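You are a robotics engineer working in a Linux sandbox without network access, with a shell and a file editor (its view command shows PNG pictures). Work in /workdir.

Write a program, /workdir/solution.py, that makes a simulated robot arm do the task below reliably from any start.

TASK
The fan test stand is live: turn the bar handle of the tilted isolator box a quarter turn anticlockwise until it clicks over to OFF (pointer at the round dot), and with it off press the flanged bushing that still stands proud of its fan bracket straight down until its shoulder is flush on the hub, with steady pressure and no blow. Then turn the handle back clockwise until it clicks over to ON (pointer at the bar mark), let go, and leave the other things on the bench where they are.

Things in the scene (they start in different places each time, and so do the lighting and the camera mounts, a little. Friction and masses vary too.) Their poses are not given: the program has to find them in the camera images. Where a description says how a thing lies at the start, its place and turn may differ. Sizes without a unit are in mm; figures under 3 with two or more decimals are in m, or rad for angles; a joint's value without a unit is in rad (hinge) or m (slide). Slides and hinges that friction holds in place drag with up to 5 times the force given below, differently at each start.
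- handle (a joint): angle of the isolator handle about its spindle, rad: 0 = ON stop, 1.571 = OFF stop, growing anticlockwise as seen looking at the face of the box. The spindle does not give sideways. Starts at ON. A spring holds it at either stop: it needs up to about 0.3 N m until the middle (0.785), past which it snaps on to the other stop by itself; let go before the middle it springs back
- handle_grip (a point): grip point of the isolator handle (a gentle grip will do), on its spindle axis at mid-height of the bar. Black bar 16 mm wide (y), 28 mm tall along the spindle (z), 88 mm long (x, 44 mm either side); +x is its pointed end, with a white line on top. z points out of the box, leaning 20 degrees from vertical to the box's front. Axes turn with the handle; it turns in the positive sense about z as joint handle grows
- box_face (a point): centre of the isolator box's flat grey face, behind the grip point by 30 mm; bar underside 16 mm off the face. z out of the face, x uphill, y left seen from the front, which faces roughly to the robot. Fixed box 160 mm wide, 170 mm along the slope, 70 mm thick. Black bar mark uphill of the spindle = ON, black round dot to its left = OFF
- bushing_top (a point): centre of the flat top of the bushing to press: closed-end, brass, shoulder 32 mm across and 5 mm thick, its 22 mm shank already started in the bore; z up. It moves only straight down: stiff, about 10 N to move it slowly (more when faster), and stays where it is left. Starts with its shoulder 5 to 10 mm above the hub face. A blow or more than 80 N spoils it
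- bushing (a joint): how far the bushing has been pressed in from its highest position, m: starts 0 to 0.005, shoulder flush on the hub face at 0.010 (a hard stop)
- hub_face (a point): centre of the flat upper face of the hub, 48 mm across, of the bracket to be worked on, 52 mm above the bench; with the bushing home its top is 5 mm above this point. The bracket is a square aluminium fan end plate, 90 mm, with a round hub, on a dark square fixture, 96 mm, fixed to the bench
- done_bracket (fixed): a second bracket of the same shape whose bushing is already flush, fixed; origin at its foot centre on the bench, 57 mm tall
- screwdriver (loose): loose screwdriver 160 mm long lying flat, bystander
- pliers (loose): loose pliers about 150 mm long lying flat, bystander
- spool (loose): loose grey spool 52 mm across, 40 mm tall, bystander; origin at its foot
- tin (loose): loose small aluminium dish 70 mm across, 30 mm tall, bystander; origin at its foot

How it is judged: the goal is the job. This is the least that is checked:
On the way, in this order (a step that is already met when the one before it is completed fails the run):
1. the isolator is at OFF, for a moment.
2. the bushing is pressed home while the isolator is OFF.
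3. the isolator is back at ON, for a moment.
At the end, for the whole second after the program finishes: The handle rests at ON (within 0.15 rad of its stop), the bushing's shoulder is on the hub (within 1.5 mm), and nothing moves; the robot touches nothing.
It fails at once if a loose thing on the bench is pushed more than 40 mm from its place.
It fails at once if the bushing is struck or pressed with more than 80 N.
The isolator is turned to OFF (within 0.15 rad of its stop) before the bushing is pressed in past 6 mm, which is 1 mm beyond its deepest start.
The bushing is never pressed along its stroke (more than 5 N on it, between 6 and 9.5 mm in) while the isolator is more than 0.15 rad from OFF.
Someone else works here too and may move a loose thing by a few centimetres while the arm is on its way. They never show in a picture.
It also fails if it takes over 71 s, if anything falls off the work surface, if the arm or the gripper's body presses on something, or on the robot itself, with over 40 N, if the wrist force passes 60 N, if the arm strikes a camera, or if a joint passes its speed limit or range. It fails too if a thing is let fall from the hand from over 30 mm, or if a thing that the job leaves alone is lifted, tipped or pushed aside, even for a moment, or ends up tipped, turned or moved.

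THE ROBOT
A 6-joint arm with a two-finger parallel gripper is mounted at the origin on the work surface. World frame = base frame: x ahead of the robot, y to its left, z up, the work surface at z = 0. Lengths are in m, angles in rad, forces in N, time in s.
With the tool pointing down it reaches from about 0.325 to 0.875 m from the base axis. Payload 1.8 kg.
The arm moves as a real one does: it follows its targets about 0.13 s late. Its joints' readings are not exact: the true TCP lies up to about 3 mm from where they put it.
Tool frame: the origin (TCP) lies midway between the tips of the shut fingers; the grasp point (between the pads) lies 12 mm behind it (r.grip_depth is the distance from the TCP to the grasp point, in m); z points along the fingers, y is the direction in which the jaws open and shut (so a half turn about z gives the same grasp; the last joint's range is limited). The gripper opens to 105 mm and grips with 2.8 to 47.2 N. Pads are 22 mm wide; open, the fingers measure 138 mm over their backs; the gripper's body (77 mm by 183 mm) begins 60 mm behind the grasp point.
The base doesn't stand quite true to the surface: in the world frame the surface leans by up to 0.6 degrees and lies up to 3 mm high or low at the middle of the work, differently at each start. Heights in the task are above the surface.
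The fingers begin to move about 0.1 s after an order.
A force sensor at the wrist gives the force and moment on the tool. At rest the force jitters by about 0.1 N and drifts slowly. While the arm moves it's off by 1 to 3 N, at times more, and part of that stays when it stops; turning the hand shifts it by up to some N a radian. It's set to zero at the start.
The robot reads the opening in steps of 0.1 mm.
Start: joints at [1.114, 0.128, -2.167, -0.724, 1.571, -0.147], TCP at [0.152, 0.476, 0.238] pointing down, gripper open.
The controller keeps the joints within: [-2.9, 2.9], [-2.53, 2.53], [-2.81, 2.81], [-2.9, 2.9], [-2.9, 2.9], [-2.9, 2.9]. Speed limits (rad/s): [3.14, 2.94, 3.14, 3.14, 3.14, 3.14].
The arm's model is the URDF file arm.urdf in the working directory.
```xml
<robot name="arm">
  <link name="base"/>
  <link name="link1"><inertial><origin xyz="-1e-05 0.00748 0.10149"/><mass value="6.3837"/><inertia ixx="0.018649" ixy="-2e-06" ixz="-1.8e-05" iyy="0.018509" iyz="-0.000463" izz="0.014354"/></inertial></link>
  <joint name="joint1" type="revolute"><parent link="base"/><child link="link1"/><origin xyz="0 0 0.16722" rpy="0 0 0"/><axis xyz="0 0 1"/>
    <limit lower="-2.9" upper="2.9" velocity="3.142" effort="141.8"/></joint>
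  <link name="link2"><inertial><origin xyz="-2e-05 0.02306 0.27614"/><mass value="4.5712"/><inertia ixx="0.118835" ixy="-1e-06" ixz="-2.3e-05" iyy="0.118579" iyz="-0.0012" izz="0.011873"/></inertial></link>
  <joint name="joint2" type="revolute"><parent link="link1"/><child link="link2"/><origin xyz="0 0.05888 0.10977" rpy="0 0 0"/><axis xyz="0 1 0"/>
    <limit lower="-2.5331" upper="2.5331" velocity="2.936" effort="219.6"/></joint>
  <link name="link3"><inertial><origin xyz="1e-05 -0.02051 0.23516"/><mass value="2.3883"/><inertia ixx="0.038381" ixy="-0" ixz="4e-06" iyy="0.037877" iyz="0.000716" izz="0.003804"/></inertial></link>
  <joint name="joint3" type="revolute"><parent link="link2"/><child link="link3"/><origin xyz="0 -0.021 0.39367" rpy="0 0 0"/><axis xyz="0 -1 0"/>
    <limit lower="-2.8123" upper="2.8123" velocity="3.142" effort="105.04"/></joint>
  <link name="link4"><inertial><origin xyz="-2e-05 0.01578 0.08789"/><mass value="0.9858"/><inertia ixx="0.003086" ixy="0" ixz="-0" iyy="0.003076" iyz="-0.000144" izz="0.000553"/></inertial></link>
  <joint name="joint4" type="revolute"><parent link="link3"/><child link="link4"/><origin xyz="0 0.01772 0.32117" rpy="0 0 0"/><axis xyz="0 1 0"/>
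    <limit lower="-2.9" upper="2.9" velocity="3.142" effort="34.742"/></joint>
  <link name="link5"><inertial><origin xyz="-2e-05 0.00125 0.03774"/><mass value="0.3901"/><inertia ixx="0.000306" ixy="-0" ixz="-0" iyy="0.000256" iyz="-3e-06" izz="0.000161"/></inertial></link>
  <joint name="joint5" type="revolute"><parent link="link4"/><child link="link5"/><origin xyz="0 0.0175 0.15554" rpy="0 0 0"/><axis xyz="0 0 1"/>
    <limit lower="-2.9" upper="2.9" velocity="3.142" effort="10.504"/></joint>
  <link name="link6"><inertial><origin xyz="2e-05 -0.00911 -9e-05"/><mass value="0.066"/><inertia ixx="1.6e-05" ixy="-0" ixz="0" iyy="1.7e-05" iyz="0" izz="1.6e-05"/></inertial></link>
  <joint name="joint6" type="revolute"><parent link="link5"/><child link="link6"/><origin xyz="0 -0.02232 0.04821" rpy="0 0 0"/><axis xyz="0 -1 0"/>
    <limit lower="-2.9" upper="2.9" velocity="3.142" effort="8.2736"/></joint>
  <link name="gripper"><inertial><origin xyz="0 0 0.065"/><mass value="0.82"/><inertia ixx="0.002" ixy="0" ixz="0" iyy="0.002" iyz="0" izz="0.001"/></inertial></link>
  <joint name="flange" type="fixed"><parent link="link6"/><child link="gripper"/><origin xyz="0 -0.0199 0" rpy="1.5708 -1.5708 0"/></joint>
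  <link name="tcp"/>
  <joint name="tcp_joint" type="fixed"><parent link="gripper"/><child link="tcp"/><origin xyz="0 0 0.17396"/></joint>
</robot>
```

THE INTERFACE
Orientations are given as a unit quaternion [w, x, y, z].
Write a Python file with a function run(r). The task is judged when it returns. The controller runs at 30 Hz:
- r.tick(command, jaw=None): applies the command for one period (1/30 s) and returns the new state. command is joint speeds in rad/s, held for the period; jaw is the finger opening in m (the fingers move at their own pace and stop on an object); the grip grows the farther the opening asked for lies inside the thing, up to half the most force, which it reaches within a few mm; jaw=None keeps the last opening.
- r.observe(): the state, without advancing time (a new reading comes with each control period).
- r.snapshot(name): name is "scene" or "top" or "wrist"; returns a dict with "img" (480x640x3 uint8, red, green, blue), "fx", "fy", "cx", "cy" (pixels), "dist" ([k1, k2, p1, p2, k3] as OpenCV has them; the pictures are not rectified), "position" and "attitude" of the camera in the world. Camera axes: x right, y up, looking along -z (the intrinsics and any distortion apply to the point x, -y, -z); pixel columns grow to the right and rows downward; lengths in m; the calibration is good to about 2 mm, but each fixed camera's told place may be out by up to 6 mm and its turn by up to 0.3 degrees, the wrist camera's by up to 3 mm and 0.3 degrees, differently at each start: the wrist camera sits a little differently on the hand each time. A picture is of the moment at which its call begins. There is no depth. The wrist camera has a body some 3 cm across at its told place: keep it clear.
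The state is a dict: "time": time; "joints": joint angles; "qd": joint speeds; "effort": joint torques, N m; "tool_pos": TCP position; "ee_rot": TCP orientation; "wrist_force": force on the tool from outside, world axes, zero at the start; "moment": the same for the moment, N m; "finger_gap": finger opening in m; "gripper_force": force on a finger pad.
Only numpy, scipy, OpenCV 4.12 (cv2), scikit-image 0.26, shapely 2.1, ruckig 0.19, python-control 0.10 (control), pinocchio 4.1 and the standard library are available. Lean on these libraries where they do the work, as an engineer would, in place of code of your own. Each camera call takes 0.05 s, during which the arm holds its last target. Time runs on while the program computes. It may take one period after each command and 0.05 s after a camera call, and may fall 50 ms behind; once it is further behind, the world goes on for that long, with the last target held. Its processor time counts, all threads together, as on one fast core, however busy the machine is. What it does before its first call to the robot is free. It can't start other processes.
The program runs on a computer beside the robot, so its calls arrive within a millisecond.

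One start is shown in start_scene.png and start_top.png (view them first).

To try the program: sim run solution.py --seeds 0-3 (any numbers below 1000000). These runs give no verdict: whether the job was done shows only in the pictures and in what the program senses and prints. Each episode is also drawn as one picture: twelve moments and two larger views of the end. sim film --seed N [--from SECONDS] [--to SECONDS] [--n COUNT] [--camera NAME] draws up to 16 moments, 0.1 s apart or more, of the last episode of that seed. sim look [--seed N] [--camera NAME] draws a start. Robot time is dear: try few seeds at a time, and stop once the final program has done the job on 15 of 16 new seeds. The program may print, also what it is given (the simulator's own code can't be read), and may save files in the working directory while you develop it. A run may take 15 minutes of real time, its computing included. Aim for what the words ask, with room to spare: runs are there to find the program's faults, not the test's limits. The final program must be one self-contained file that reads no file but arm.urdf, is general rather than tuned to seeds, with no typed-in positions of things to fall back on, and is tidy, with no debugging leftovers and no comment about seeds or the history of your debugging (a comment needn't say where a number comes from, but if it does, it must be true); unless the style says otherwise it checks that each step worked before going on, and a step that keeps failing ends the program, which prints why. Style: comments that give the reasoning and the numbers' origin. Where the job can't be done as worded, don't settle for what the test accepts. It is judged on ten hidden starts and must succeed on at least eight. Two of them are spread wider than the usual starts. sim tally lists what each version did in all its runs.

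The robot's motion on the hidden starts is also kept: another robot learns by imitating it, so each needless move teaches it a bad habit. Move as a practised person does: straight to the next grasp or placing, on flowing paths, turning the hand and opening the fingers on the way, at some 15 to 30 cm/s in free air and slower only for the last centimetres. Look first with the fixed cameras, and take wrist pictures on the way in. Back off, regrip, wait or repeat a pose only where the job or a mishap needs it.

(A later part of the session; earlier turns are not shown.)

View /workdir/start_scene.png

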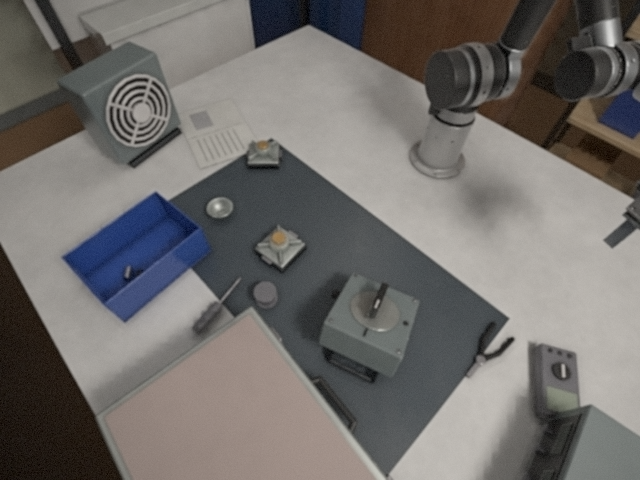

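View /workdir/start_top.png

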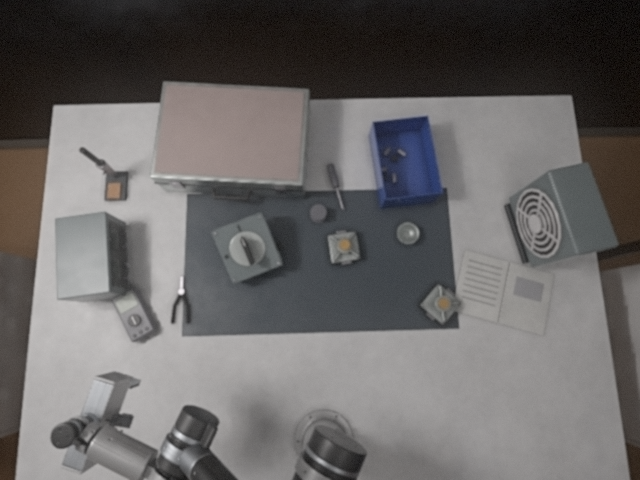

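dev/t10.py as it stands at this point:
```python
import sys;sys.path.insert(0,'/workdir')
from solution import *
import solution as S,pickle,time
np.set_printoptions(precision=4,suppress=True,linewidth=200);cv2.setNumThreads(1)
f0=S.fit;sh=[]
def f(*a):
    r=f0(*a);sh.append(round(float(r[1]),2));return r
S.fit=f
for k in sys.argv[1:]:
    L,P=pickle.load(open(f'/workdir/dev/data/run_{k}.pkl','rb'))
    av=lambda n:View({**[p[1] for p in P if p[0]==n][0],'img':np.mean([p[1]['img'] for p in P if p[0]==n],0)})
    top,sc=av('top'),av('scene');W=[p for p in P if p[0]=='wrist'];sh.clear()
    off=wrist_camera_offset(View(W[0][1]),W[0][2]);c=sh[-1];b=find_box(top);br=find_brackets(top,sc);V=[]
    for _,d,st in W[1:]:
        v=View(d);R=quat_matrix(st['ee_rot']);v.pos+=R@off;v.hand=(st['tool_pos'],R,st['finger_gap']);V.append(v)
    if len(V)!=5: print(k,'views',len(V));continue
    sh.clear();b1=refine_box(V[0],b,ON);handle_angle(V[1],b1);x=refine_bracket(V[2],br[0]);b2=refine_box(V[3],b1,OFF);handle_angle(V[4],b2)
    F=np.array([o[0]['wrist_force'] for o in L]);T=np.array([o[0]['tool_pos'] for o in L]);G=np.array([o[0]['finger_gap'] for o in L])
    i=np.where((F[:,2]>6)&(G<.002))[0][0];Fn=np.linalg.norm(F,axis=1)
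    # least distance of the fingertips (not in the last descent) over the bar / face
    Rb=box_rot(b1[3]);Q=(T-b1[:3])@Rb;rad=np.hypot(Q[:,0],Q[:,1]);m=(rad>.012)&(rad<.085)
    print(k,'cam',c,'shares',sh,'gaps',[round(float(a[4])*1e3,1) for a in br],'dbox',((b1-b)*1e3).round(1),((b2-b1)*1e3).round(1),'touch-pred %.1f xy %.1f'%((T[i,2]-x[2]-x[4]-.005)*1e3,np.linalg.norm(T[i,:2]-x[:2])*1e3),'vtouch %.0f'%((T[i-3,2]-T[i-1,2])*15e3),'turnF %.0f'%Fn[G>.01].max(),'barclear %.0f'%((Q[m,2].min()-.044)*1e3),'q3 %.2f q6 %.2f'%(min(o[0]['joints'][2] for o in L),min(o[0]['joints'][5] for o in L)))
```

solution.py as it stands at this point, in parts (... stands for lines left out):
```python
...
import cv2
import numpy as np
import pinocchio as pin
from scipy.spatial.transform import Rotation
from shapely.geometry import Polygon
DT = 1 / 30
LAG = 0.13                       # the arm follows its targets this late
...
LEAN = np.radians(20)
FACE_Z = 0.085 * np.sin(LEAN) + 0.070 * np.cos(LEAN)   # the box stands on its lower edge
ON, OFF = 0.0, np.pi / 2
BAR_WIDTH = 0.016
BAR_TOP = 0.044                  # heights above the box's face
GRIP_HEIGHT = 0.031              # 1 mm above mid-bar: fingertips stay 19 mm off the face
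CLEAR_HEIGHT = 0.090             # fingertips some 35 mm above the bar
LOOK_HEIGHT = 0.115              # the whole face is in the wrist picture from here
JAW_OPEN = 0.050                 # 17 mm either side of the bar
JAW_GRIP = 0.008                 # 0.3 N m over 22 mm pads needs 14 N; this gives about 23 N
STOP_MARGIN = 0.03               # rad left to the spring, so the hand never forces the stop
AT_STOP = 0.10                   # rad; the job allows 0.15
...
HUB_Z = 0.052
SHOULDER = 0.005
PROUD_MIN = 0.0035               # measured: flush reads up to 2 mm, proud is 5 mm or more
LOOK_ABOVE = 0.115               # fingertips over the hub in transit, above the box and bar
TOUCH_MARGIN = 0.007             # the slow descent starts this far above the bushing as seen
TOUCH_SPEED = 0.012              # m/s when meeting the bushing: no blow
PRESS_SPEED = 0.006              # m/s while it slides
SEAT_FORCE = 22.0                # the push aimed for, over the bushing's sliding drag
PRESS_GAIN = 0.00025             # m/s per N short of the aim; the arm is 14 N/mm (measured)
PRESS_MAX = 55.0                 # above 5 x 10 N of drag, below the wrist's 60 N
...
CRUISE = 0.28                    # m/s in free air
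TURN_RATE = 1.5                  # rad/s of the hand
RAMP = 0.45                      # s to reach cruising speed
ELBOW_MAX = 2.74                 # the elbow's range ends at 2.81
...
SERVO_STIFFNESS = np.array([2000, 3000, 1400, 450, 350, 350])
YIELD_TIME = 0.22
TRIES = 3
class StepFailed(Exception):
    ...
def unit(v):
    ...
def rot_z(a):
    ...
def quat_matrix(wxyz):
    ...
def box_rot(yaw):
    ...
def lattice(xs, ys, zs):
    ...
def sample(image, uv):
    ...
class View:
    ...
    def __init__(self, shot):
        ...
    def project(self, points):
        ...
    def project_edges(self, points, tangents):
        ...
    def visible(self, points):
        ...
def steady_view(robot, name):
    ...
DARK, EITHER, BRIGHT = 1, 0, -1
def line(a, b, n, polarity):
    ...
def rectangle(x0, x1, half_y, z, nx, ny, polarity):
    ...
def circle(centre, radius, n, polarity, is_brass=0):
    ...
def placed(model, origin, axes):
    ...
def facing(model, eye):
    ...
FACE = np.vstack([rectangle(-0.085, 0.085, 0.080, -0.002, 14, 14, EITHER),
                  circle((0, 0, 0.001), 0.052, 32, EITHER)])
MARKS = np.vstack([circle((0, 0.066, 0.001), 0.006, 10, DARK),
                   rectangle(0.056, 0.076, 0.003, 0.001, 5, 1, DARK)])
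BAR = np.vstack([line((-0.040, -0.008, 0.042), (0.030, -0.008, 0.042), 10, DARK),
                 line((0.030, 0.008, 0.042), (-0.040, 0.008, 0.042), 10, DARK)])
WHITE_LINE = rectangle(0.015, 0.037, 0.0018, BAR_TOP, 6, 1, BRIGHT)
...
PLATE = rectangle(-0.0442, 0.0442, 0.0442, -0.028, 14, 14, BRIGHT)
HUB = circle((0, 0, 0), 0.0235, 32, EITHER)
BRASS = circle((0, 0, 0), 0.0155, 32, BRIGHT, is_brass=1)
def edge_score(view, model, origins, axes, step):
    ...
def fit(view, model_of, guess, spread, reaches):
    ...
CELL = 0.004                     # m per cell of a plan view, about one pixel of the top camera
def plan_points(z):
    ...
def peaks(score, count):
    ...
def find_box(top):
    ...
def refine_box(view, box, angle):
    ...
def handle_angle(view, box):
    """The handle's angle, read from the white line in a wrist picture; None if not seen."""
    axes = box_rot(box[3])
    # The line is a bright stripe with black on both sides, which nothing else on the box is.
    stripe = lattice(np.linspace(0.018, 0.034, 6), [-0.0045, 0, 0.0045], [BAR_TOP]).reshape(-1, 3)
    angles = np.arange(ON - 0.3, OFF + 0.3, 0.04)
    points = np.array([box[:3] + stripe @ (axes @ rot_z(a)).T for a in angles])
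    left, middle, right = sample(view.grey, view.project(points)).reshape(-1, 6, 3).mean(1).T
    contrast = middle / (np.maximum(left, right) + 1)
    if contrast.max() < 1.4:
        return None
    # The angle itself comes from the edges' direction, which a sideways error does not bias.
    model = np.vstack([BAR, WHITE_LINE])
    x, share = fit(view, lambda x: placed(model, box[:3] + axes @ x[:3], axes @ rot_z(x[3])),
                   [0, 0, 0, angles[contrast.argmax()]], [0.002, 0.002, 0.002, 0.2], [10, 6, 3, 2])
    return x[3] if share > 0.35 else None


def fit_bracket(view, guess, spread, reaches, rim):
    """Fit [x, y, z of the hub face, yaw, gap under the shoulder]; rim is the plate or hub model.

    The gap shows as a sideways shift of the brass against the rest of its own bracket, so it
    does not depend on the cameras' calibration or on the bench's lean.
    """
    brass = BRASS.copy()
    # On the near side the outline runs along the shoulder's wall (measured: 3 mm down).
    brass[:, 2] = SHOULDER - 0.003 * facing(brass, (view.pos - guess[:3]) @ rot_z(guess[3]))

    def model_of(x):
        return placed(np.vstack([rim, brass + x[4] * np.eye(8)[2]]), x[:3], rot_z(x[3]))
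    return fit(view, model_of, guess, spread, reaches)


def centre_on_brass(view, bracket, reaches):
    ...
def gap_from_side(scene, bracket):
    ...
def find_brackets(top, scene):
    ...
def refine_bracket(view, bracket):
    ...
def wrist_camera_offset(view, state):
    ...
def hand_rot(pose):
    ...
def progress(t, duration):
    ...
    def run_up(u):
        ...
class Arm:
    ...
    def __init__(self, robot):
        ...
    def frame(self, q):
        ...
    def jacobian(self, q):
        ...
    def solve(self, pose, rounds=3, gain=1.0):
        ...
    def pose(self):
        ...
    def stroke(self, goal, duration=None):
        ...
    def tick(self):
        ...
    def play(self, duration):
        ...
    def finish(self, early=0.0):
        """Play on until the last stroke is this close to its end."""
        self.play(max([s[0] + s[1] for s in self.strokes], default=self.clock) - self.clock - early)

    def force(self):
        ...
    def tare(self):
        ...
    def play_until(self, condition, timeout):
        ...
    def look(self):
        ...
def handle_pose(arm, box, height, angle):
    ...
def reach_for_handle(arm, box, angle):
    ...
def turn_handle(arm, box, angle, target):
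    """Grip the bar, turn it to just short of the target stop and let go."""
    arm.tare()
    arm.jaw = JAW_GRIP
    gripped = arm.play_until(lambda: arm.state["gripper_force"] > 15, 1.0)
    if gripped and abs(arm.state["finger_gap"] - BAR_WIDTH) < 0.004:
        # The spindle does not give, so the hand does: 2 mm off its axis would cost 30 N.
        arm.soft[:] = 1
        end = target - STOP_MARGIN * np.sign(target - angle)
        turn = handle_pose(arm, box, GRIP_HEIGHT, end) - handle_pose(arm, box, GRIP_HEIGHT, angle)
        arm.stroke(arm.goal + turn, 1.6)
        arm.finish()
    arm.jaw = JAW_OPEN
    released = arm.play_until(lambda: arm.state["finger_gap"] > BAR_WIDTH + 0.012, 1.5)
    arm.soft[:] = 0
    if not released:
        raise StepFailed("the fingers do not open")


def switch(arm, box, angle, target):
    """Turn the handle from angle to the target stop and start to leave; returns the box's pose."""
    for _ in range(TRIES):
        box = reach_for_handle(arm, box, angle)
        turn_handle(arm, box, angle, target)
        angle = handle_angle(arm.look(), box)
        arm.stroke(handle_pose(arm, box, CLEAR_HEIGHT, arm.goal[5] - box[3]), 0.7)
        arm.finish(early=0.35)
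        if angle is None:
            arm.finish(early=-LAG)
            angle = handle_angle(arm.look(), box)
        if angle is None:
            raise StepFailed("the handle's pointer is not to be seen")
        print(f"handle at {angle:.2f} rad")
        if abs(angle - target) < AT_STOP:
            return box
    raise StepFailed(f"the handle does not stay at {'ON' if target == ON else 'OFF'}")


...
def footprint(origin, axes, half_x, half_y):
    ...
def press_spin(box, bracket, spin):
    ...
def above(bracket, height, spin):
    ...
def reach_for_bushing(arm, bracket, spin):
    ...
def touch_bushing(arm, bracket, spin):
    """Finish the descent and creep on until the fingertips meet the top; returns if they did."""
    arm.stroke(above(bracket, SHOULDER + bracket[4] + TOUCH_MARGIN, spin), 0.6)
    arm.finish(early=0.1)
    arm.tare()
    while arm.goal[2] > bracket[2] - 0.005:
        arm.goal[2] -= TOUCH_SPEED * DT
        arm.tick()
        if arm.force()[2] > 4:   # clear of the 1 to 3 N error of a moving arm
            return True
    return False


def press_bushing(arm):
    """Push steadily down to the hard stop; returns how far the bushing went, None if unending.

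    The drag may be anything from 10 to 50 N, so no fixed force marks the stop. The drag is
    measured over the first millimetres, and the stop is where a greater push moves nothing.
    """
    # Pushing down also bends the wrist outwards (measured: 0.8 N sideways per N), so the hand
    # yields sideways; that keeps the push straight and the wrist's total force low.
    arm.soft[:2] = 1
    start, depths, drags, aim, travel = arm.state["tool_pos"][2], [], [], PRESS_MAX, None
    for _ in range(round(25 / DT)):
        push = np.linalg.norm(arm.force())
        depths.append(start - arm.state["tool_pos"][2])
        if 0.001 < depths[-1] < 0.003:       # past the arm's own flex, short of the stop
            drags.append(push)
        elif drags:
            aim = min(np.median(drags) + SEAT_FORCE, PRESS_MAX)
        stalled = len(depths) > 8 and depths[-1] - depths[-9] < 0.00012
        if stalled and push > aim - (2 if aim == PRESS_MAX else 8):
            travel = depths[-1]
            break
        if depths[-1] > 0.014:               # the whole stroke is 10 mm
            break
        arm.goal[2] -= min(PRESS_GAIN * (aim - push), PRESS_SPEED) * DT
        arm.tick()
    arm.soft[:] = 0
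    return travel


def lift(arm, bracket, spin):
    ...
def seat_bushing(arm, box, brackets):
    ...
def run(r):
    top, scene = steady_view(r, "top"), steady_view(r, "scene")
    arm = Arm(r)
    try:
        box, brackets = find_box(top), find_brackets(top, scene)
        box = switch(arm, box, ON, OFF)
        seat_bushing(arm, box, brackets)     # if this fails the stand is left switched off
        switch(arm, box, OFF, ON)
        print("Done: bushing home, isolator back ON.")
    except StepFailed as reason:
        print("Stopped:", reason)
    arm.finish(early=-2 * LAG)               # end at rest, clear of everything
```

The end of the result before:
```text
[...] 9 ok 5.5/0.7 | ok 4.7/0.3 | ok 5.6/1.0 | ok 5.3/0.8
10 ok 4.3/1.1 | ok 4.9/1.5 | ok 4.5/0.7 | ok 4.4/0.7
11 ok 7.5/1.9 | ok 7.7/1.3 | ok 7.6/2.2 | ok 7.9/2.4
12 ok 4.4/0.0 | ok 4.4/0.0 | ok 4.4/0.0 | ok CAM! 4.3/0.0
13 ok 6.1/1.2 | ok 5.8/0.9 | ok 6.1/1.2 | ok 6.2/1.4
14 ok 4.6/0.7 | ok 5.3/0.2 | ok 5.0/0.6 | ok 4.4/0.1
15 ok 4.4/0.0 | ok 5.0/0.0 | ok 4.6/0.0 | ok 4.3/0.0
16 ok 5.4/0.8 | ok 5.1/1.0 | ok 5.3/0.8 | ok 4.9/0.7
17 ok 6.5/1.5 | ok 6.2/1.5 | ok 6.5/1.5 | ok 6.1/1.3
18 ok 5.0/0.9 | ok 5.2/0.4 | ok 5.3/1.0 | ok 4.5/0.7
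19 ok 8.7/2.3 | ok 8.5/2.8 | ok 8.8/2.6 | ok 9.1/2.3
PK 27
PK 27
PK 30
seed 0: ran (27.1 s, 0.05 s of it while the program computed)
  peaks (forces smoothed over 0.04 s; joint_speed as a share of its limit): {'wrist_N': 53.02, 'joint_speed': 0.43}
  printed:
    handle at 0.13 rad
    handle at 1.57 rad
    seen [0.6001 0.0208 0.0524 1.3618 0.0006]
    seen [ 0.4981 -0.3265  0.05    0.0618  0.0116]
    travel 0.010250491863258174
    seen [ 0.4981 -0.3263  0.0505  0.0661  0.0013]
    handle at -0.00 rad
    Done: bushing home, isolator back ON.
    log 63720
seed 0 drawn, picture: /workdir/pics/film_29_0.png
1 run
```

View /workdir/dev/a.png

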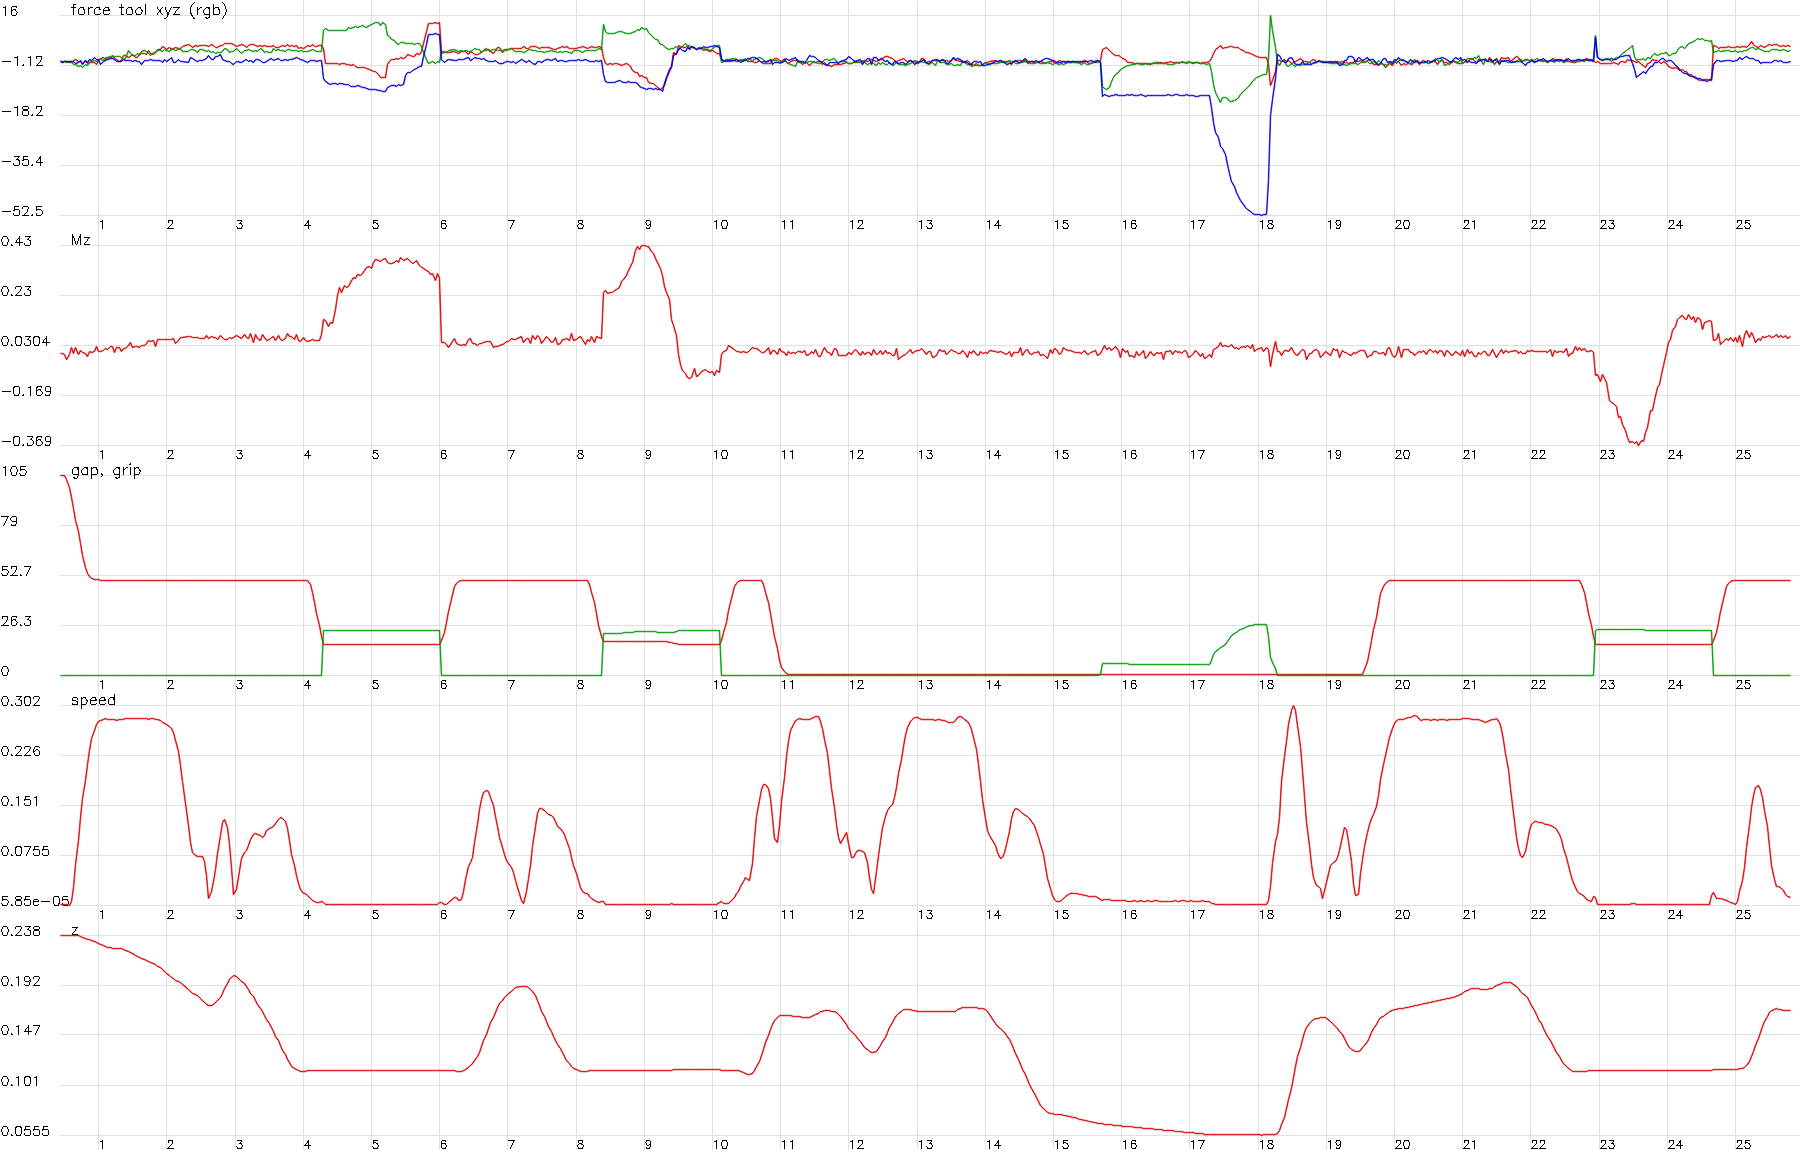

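```bash
cd /workdir; cat > dev/ed.py <<'E'
s=open('solution.py').read()
def rep(a,b):
    global s
    assert s.count(a)==1,a
    s=s.replace(a,b)
a=s.index("    arm.tare()\n    arm.jaw = JAW_GRIP");b=s.index("def switch(")
s=s[:a]+'''    start = arm.goal.copy()
    arm.tare()
    arm.jaw = JAW_GRIP
    gripped = arm.play_until(lambda: arm.state["gripper_force"] > 15, 1.0)
    if gripped and abs(arm.state["finger_gap"] - BAR_WIDTH) < 0.004:
        end = handle_pose(arm, box, GRIP_HEIGHT, target - STOP_MARGIN * np.sign(target - angle))
        # The spindle does not give, so the hand does (measured: held stiffly 1.5 mm off the
        # axis, it builds up 30 N over the turn).
        arm.soft[:] = 1
        arm.stroke(end, 1.6)
        arm.finish()
        arm.soft[:] = 0
        arm.stroke(end, 0.3)     # take the yield back, or the freed hand would drift by it
    arm.jaw = JAW_OPEN
    if not arm.play_until(lambda: arm.state["finger_gap"] > BAR_WIDTH + 0.012, 1.5):
        raise StepFailed("the fingers do not open")


'''.replace("    start = arm.goal.copy()\n","")+s[b:]
rep('''        if angle is None:
            arm.finish(early=-LAG)
''','''        if angle is None or abs(angle - target) >= AT_STOP:
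            arm.finish(early=-LAG)           # let the spring finish before judging
''')
rep('''    arm.finish(early=-2 * LAG)               # end at rest, clear of everything
''','''    arm.finish(early=-2 * LAG)               # end at rest, clear of everything
    arm.play_until(lambda: np.abs(arm.state["qd"]).max() < 0.01, 1.0)
''')
rep('''        """Play on until the last stroke is this close to its end."""
        self.play(max([s[0] + s[1] for s in self.strokes], default=self.clock) - self.clock - early)
''','''        """Play on until this long before the last stroke ends (after it, if negative)."""
        end = max([start + duration for start, duration, _ in self.strokes], default=self.clock)
        self.play(end - early - self.clock)
''')
rep('''gap under the shoulder]; rim is the plate or hub model.''','''gap under the shoulder] to the brass and the rim model.''')
rep('''bracket; returns''' if False else '''    """Push steadily down to the hard stop; returns how far the bushing went, None if unending.''','''    """Push steadily down to the hard stop; returns the travel, or None if no stop is met.''')
rep('''        stalled = len(depths) > 8 and depths[-1] - depths[-9] < 0.00012
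''','''        # Stalled is under 0.45 mm/s. At the cap the drag itself may be 50 N, so there the push
        # must come closer to the aim before a stall counts.
        stalled = len(depths) > 8 and depths[-1] - depths[-9] < 0.00012
''')
open('solution.py','w').write(s)
E
python dev/ed.py; cat > dev/fault.py <<'E'

_w=wrist_camera_offset
def wrist_camera_offset(*a): return _w(*a)+np.array([-.004,.003,0])
E
cat solution.py dev/fault.py dev/wrap_tail.py > dev/wf.py; sim run dev/wf.py --seeds 16; python dev/pl.py 15411; sed -n '/^# -* the arm/,$p' solution.py
```

View /workdir/dev/a.png

```text
seed 16: ran (11.17 s, 0.08 s of it while the program computed)
  peaks (forces smoothed over 0.04 s; joint_speed as a share of its limit): {'wrist_N': 40.66, 'joint_speed': 0.43}
  printed:
    handle at 0.01 rad
    Stopped: the handle's pointer is not to be seen
    log 15411
seed 16 drawn, picture: /workdir/pics/film_30_16.png
1 run
# ---------------------------------------------------------------- the arm

def hand_rot(pose):
    return pin.exp3(np.array([pose[3], pose[4], 0.0])) @ rot_z(pose[5]) * [1, -1, -1]


def progress(t, duration):
    """Share of a stroke done at time t: steady speed between two cosine ramps."""
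    ramp, t = min(RAMP, duration / 2), np.clip(t, 0, duration)

    def run_up(u):
        return (u - ramp / np.pi * np.sin(np.pi * u / ramp)) / 2 if u < ramp else u - ramp / 2
    length = duration - ramp
    return run_up(t) / length if t < duration / 2 else 1 - run_up(duration - t) / length


class Arm:
    """Follows the sum of the strokes it has been given, one control period per tick."""

    def __init__(self, robot):
        self.robot = robot
        self.model = pin.buildModelFromUrdf("arm.urdf")
        self.data = self.model.createData()
        self.tcp = self.model.getFrameId("tcp")
        self.state = robot.observe()
        self.q = np.array(self.state["joints"], float)      # the controller's joint target
        frame = self.frame(self.q)
        self.goal = np.r_[frame.translation, 0, 0, np.arctan2(*frame.rotation[[1, 0], 0])]
        self.strokes = []        # (start, duration, change of pose)
        self.clock = 0.0         # counts ticks only, so a pause never makes the path jump
        self.jaw = None
        self.soft = np.zeros(3)  # 1 for each world axis along which the hand yields to force
        self.bias = np.zeros(3)
        self.camera_offset = wrist_camera_offset(View(robot.snapshot("wrist")), self.state)

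    def frame(self, q):
        pin.framesForwardKinematics(self.model, self.data, q)
        return self.data.oMf[self.tcp]

    def jacobian(self, q):
        return pin.computeFrameJacobian(self.model, self.data, q, self.tcp, pin.LOCAL_WORLD_ALIGNED)

    def solve(self, pose, rounds=3, gain=1.0):
        """Joint angles for a pose, by Newton steps from the present ones."""
        q, axes = self.q.copy(), hand_rot(pose)
        for _ in range(rounds):
            jac, frame = self.jacobian(q), self.frame(q)
            error = np.r_[pose[:3] - frame.translation, pin.log3(axes @ frame.rotation.T)]
            q += gain * np.linalg.solve(jac, error)
        return q

    def pose(self):
        return self.goal - sum(change * (1 - progress(self.clock - start, duration))
                               for start, duration, change in self.strokes)

    def stroke(self, goal, duration=None):
        """Start a stroke from the last goal to a new one; returns its duration."""
        change = goal - self.goal
        if duration is None:
            duration = RAMP + max(np.linalg.norm(change[:3]) / CRUISE,
                                  np.linalg.norm(change[3:]) / TURN_RATE, 0.25)
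        self.strokes.append((self.clock, duration, change))
        self.goal = np.array(goal, float)
        return duration

    def tick(self):
        self.clock += DT
        if self.soft.any():
            jac = self.jacobian(self.q)
            bend = jac[:3].T @ (self.soft * self.force()) / SERVO_STIFFNESS
            self.goal += jac @ bend * DT / YIELD_TIME
        self.strokes = [s for s in self.strokes if s[0] + s[1] > self.clock]
        limit = self.model.upperPositionLimit - 0.03
        speed = (np.clip(self.solve(self.pose()), -limit, limit) - self.q) / DT
        speed /= max(1, np.abs(speed).max() / 2.3)          # the lowest speed limit is 2.94
        self.q += speed * DT
        self.state = self.robot.tick(speed, self.jaw)

    def play(self, duration):
        for _ in range(round(duration / DT)):
            self.tick()

    def finish(self, early=0.0):
        """Play on until this long before the last stroke ends (after it, if negative)."""
        end = max([start + duration for start, duration, _ in self.strokes], default=self.clock)
        self.play(end - early - self.clock)

    def force(self):
        return self.state["wrist_force"] - self.bias

    def tare(self):
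        """Zero the force while the hand is free: the reading shifts by some N as it turns."""
        self.bias = np.array(self.state["wrist_force"])

    def play_until(self, condition, timeout):
        """Play on until the condition holds; returns whether it does."""
        for _ in range(round(timeout / DT)):
            if condition():
                break
            self.tick()
        return condition()

    def look(self):
        state = self.robot.observe()
        view, axes = View(self.robot.snapshot("wrist")), quat_matrix(state["ee_rot"])
        view.pos += axes @ self.camera_offset
        view.hand = (np.array(state["tool_pos"]), axes, state["finger_gap"])
        return view


# ---------------------------------------------------------------- the handle

def handle_pose(arm, box, height, angle):
    """Hand pose with the grasp point on the spindle's axis and the jaws square to the bar.

    The hand leans with the spindle, but less where a box close to the base would fold the
    elbow to its limit.
    """
    grasp = box[:3] + height * box_rot(box[3])[:, 2]
    for lean in np.linspace(LEAN, 0, 11):
        pose = np.r_[grasp, lean * np.sin(box[3]), -lean * np.cos(box[3]), box[3] + angle]
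        pose[:3] += arm.robot.grip_depth * hand_rot(pose)[:, 2]
        if abs(arm.solve(pose, rounds=16, gain=0.4)[2]) < ELBOW_MAX:
            break
    return pose


def reach_for_handle(arm, box, angle):
    """Bring the open fingers down either side of the bar; returns the box's corrected pose."""
    arm.jaw = JAW_OPEN
    for _ in range(TRIES):
        arm.stroke(handle_pose(arm, box, LOOK_HEIGHT, angle))
        arm.finish(early=0.4)
        arm.stroke(handle_pose(arm, box, GRIP_HEIGHT, angle), 1.15)
        arm.play(0.25)
        seen = refine_box(arm.look(), box, angle)
        if seen is not None:
            # The correction ends before the fingertips are level with the bar.
            arm.stroke(handle_pose(arm, seen, GRIP_HEIGHT, angle), 0.5)
            arm.finish()
            return seen
    arm.stroke(handle_pose(arm, box, LOOK_HEIGHT, angle))
    raise StepFailed("the wrist camera does not find the box where the top camera saw it")


def turn_handle(arm, box, angle, target):
    """Grip the bar, turn it to just short of the target stop and let go."""
    arm.tare()
    arm.jaw = JAW_GRIP
    gripped = arm.play_until(lambda: arm.state["gripper_force"] > 15, 1.0)
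    if gripped and abs(arm.state["finger_gap"] - BAR_WIDTH) < 0.004:
        end = handle_pose(arm, box, GRIP_HEIGHT, target - STOP_MARGIN * np.sign(target - angle))
        # The spindle does not give, so the hand does (measured: held stiffly 1.5 mm off the
        # axis, it builds up 30 N over the turn).
        arm.soft[:] = 1
        arm.stroke(end, 1.6)
        arm.finish()
        arm.soft[:] = 0
        arm.stroke(end, 0.3)     # take the yield back, or the freed hand would drift by it
    arm.jaw = JAW_OPEN
    if not arm.play_until(lambda: arm.state["finger_gap"] > BAR_WIDTH + 0.012, 1.5):
        raise StepFailed("the fingers do not open")


def switch(arm, box, angle, target):
    """Turn the handle from angle to the target stop and start to leave; returns the box's pose."""
    for _ in range(TRIES):
        box = reach_for_handle(arm, box, angle)
        turn_handle(arm, box, angle, target)
        angle = handle_angle(arm.look(), box)
        arm.stroke(handle_pose(arm, box, CLEAR_HEIGHT, arm.goal[5] - box[3]), 0.7)
        arm.finish(early=0.35)
        if angle is None or abs(angle - target) >= AT_STOP:
            arm.finish(early=-LAG)           # let the spring finish before judging
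            angle = handle_angle(arm.look(), box)
        if angle is None:
            raise StepFailed("the handle's pointer is not to be seen")
        print(f"handle at {angle:.2f} rad")
        if abs(angle - target) < AT_STOP:
            return box
    raise StepFailed(f"the handle does not stay at {'ON' if target == ON else 'OFF'}")


# ---------------------------------------------------------------- the bushing

def footprint(origin, axes, half_x, half_y):
    corners = np.array([(1, 1, 0), (-1, 1, 0), (-1, -1, 0), (1, -1, 0)]) * [half_x, half_y, 0]
    return Polygon((origin + corners @ axes.T)[:, :2])


def press_spin(box, bracket, spin):
    """The spin nearest the present one that keeps the gripper's body 20 mm beside the box."""
    obstacle = footprint(box[:3], box_rot(box[3]), 0.085, 0.080)
    bearing = np.arctan2(bracket[1], bracket[0])
    # Joint 6 stands at about bearing - spin - 0.15 and ends at 2.9.
    spins = np.clip(spin + np.linspace(-1.5, 1.5, 31), bearing - 2.5, bearing + 2.5)
    return max(spins, key=lambda s: (
        min(footprint(bracket[:3], rot_z(s), 0.0385, 0.0915).distance(obstacle), 0.020),
        -abs(s - spin)))


def above(bracket, height, spin):
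    """Upright hand pose with the fingertips at a height over the hub face."""
    return np.r_[bracket[:2], bracket[2] + height, 0, 0, spin]


def reach_for_bushing(arm, bracket, spin):
    """Start down over a bracket and look at it on the way; returns it as seen, or None."""
    arm.stroke(above(bracket, LOOK_ABOVE, spin))
    arm.finish(early=0.35)
    arm.stroke(above(bracket, SHOULDER + bracket[4] + TOUCH_MARGIN, spin), 1.15)
    arm.play(0.35)
    return refine_bracket(arm.look(), bracket)


def touch_bushing(arm, bracket, spin):
    """Finish the descent and creep on until the fingertips meet the top; returns if they did."""
    arm.stroke(above(bracket, SHOULDER + bracket[4] + TOUCH_MARGIN, spin), 0.6)
    arm.finish(early=0.1)
    arm.tare()
    while arm.goal[2] > bracket[2] - 0.005:
        arm.goal[2] -= TOUCH_SPEED * DT
        arm.tick()
        if arm.force()[2] > 4:   # clear of the 1 to 3 N error of a moving arm
            return True
    return False


def press_bushing(arm):
    """Push steadily down to the hard stop; returns the travel, or None if no stop is met.

    The drag may be anything from 10 to 50 N, so no fixed force marks the stop. The drag is
    measured over the first millimetres, and the stop is where a greater push moves nothing.
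    """
    # Pushing down also bends the wrist outwards (measured: 0.8 N sideways per N), so the hand
    # yields sideways; that keeps the push straight and the wrist's total force low.
    arm.soft[:2] = 1
    start, depths, drags, aim, travel = arm.state["tool_pos"][2], [], [], PRESS_MAX, None
    for _ in range(round(25 / DT)):
        push = np.linalg.norm(arm.force())
        depths.append(start - arm.state["tool_pos"][2])
        if 0.001 < depths[-1] < 0.003:       # past the arm's own flex, short of the stop
            drags.append(push)
        elif drags:
            aim = min(np.median(drags) + SEAT_FORCE, PRESS_MAX)
        # Stalled is under 0.45 mm/s. At the cap the drag itself may be 50 N, so there the push
        # must come closer to the aim before a stall counts.
        stalled = len(depths) > 8 and depths[-1] - depths[-9] < 0.00012
        if stalled and push > aim - (2 if aim == PRESS_MAX else 8):
            travel = depths[-1]
            break
        if depths[-1] > 0.014:               # the whole stroke is 10 mm
            break
        arm.goal[2] -= min(PRESS_GAIN * (aim - push), PRESS_SPEED) * DT
        arm.tick()
    arm.soft[:] = 0
    return travel


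def lift(arm, bracket, spin):
    """Start straight up; returns once the path may bend towards the next place."""
    arm.stroke(above(bracket, LOOK_ABOVE, spin), 0.85)
    arm.play(0.4)


def seat_bushing(arm, box, brackets):
    """Press the proud bushing home, taking the likelier bracket first."""
    arm.jaw = 0.0
    for bracket in brackets:
        spin, pressed = press_spin(box, bracket, arm.goal[5]), False
        for _ in range(TRIES):
            seen = reach_for_bushing(arm, bracket, spin)
            if seen is None:
                lift(arm, bracket, spin)
                continue
            if seen[4] < PROUD_MIN:
                lift(arm, seen, spin)
                if pressed:
                    return
                break
            travel = press_bushing(arm) if touch_bushing(arm, seen, spin) else None
            pressed = True
            lift(arm, seen, spin)
            if travel is not None:
                print(f"bushing seen {seen[4] * 1e3:.1f} mm proud, pressed {travel * 1e3:.1f} mm")
                # A stop short of what the picture promised is settled by looking again.
                if travel > max(min(seen[4], 0.010) - 0.003, PROUD_MIN):
                    return
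        else:
            raise StepFailed("the bushing does not go home" if pressed
                             else "the wrist camera does not find the bracket")
    raise StepFailed("no bushing stands proud")


def run(r):
    top, scene = steady_view(r, "top"), steady_view(r, "scene")
    arm = Arm(r)
    try:
        box, brackets = find_box(top), find_brackets(top, scene)
        box = switch(arm, box, ON, OFF)
        seat_bushing(arm, box, brackets)     # if this fails the stand is left switched off
        switch(arm, box, OFF, ON)
        print("Done: bushing home, isolator back ON.")
    except StepFailed as reason:
        print("Stopped:", reason)
    arm.finish(early=-2 * LAG)               # end at rest, clear of everything
    arm.play_until(lambda: np.abs(arm.state["qd"]).max() < 0.01, 1.0)
```

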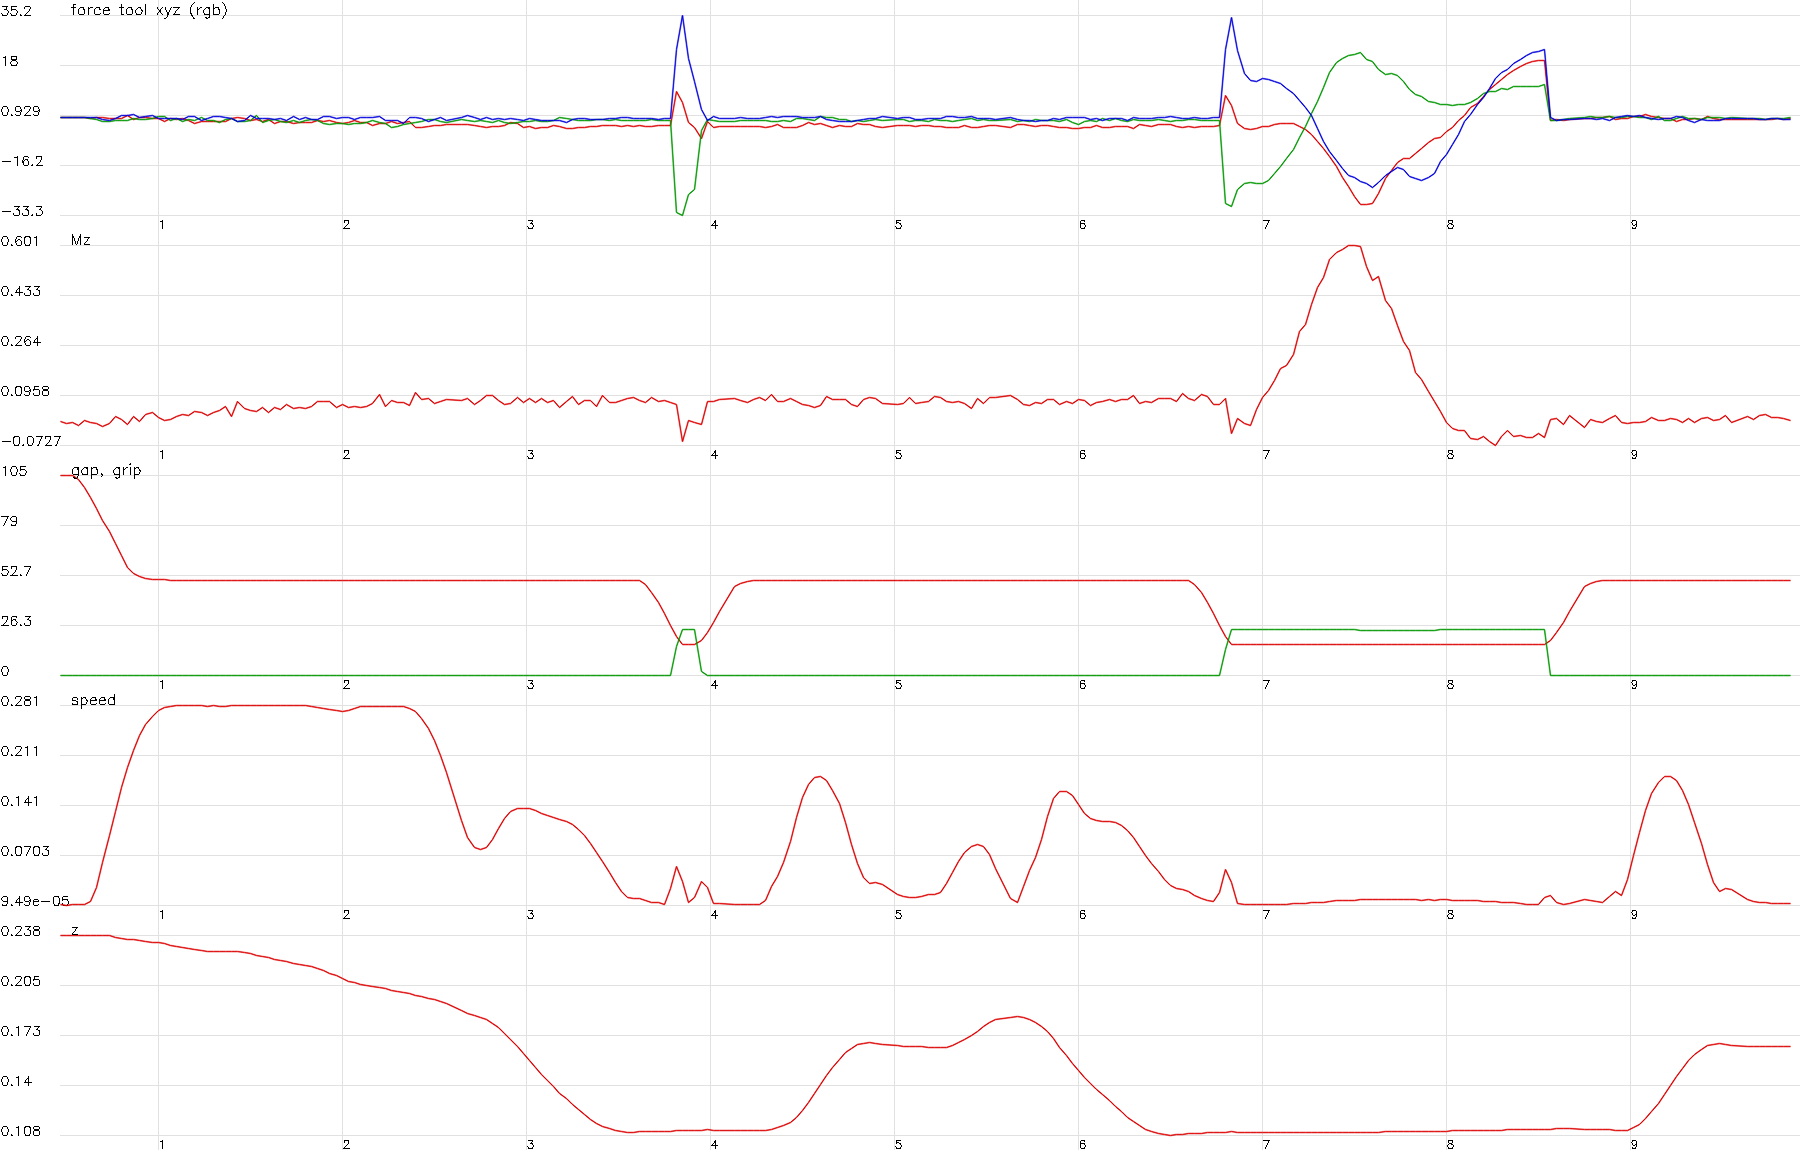

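```bash
cd /workdir; cat > dev/ed.py <<'E'
s=open('solution.py').read()
def rep(a,b):
    global s
    assert s.count(a)==1,a
    s=s.replace(a,b)
rep('''    gripped = arm.play_until(lambda: arm.state["gripper_force"] > 15, 1.0)
    if gripped and abs(arm.state["finger_gap"] - BAR_WIDTH) < 0.004:
''','''    if arm.play_until(lambda: arm.state["gripper_force"] > 15
                      and abs(arm.state["finger_gap"] - BAR_WIDTH) < 0.004, 1.0):
''')
a=s.index("    stripe = lattice(");b=s.index("def fit_bracket")
s=s[:a]+'''    # It is also sought up to 9 mm to either side, as the hand has turned since the last fit.
    angles, sides = np.arange(ON - 0.3, OFF + 0.3, 0.05), np.arange(-0.009, 0.0091, 0.0015)
    across = np.add.outer(sides, [-0.0045, 0, 0.0045]).ravel()
    stripes = lattice(np.linspace(0.018, 0.034, 6), across, [BAR_TOP]).reshape(-1, 3)
    points = np.array([box[:3] + stripes @ (axes @ rot_z(a)).T for a in angles])
    grey = sample(view.grey, view.project(points)).reshape(len(angles), 6, len(sides), 3).mean(1)
    contrast = grey[..., 1] / (np.maximum(grey[..., 0], grey[..., 2]) + 1)
    if contrast.max() < 1.4:
        return None
    i, j = np.unravel_index(contrast.argmax(), contrast.shape)
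    # The angle itself comes from the edges' direction, which a sideways error does not bias.
    model = np.vstack([BAR, WHITE_LINE])
    x, share = fit(view, lambda x: placed(model, box[:3] + axes @ x[:3], axes @ rot_z(x[3])),
                   np.r_[sides[j] * rot_z(angles[i])[:, 1], angles[i]], [0.005, 0.005, 0.002, 0.2],
                   [16, 10, 6, 3, 2])
    return x[3] if share > 0.35 else None


'''+s[b:]
rep("to a new one; returns its duration.","to a new one, by default at cruising speed.")
rep('''        self.goal = np.array(goal, float)
        return duration
''','''        self.goal = np.array(goal, float)
''')
open('solution.py','w').write(s)
E
python dev/ed.py; cat > dev/t12.py <<'E'
exec(open('/workdir/dev/t10.py').read().split('for k in sys')[0])
rng=np.random.default_rng(1)
for k in (88365,85124,97786,4956):
    L,P=pickle.load(open(f'/workdir/dev/data/run_{k}.pkl','rb'));W=[p for p in P if p[0]=='wrist'];off=wrist_camera_offset(View(W[0][1]),W[0][2]);V=[]
    for _,d,st in W[1:]:
        v=View(d);R=quat_matrix(st['ee_rot']);v.pos+=R@off;v.hand=(st['tool_pos'],R,st['finger_gap']);V.append(v)
    b=find_box(View(P[0][1]));b1=refine_box(V[0],b,ON);br=find_brackets(View(P[0][1]),View(P[1][1]))[0];x=refine_bracket(V[2],br)
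    def err(f): 
        o=[f() for _ in range(30)];g=[a for a in o if a is not None];return '%d lost, max %.4f'%(30-len(g),max(g))
    e=lambda n,s:np.r_[rng.uniform(-s,s,3),rng.uniform(-.03,.03),np.zeros(n-4)]
    w=lambda a,f:None if a is None else f(a)
    print(k,'OFF',err(lambda:w(handle_angle(V[1],b1+e(4,.006)),lambda a:abs(a-OFF))),'| ON',err(lambda:w(handle_angle(V[4],b1+e(4,.006)),abs)),
      '| box',err(lambda:w(refine_box(V[0],b1+e(4,.014),ON),lambda a:np.abs(a-b1)[:3].max())),'| br',err(lambda:w(refine_bracket(V[2],x+e(5,.012)*[1,1,.7,2,0]),lambda a:np.abs(a-x)[[0,1,2,4]].max())))
E
python dev/t12.py; cat solution.py dev/fault.py dev/wrap_tail.py > dev/wf.py; sim run dev/wf.py --seeds 16
```

```text
88365 OFF 0 lost, max 0.0341 | ON 0 lost, max 0.0308 | box 0 lost, max 0.0000 | br 0 lost, max 0.0003
85124 OFF 0 lost, max 0.0259 | ON 0 lost, max 0.0299 | box 0 lost, max 0.0001 | br 0 lost, max 0.0007
97786 OFF 2 lost, max 0.0367 | ON 0 lost, max 0.0321 | box 0 lost, max 0.0001 | br 0 lost, max 0.0002
4956 OFF 1 lost, max 0.0310 | ON 0 lost, max 0.0294 | box 0 lost, max 0.0001 | br 0 lost, max 0.0010
seed 16: stopped at 15.74 s: the force at the wrist passed 60 N (15.74 s, 0.08 s of it while the program computed)
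  peaks (forces smoothed over 0.04 s; joint_speed as a share of its limit): {'wrist_N': 62.03, 'joint_speed': 0.44}
  printed:
    handle at 1.57 rad
    bushing seen 7.6 mm proud, pressed 6.8 mm
    log 15411
seed 16 drawn, picture: /workdir/pics/film_31_16.png
1 run
```

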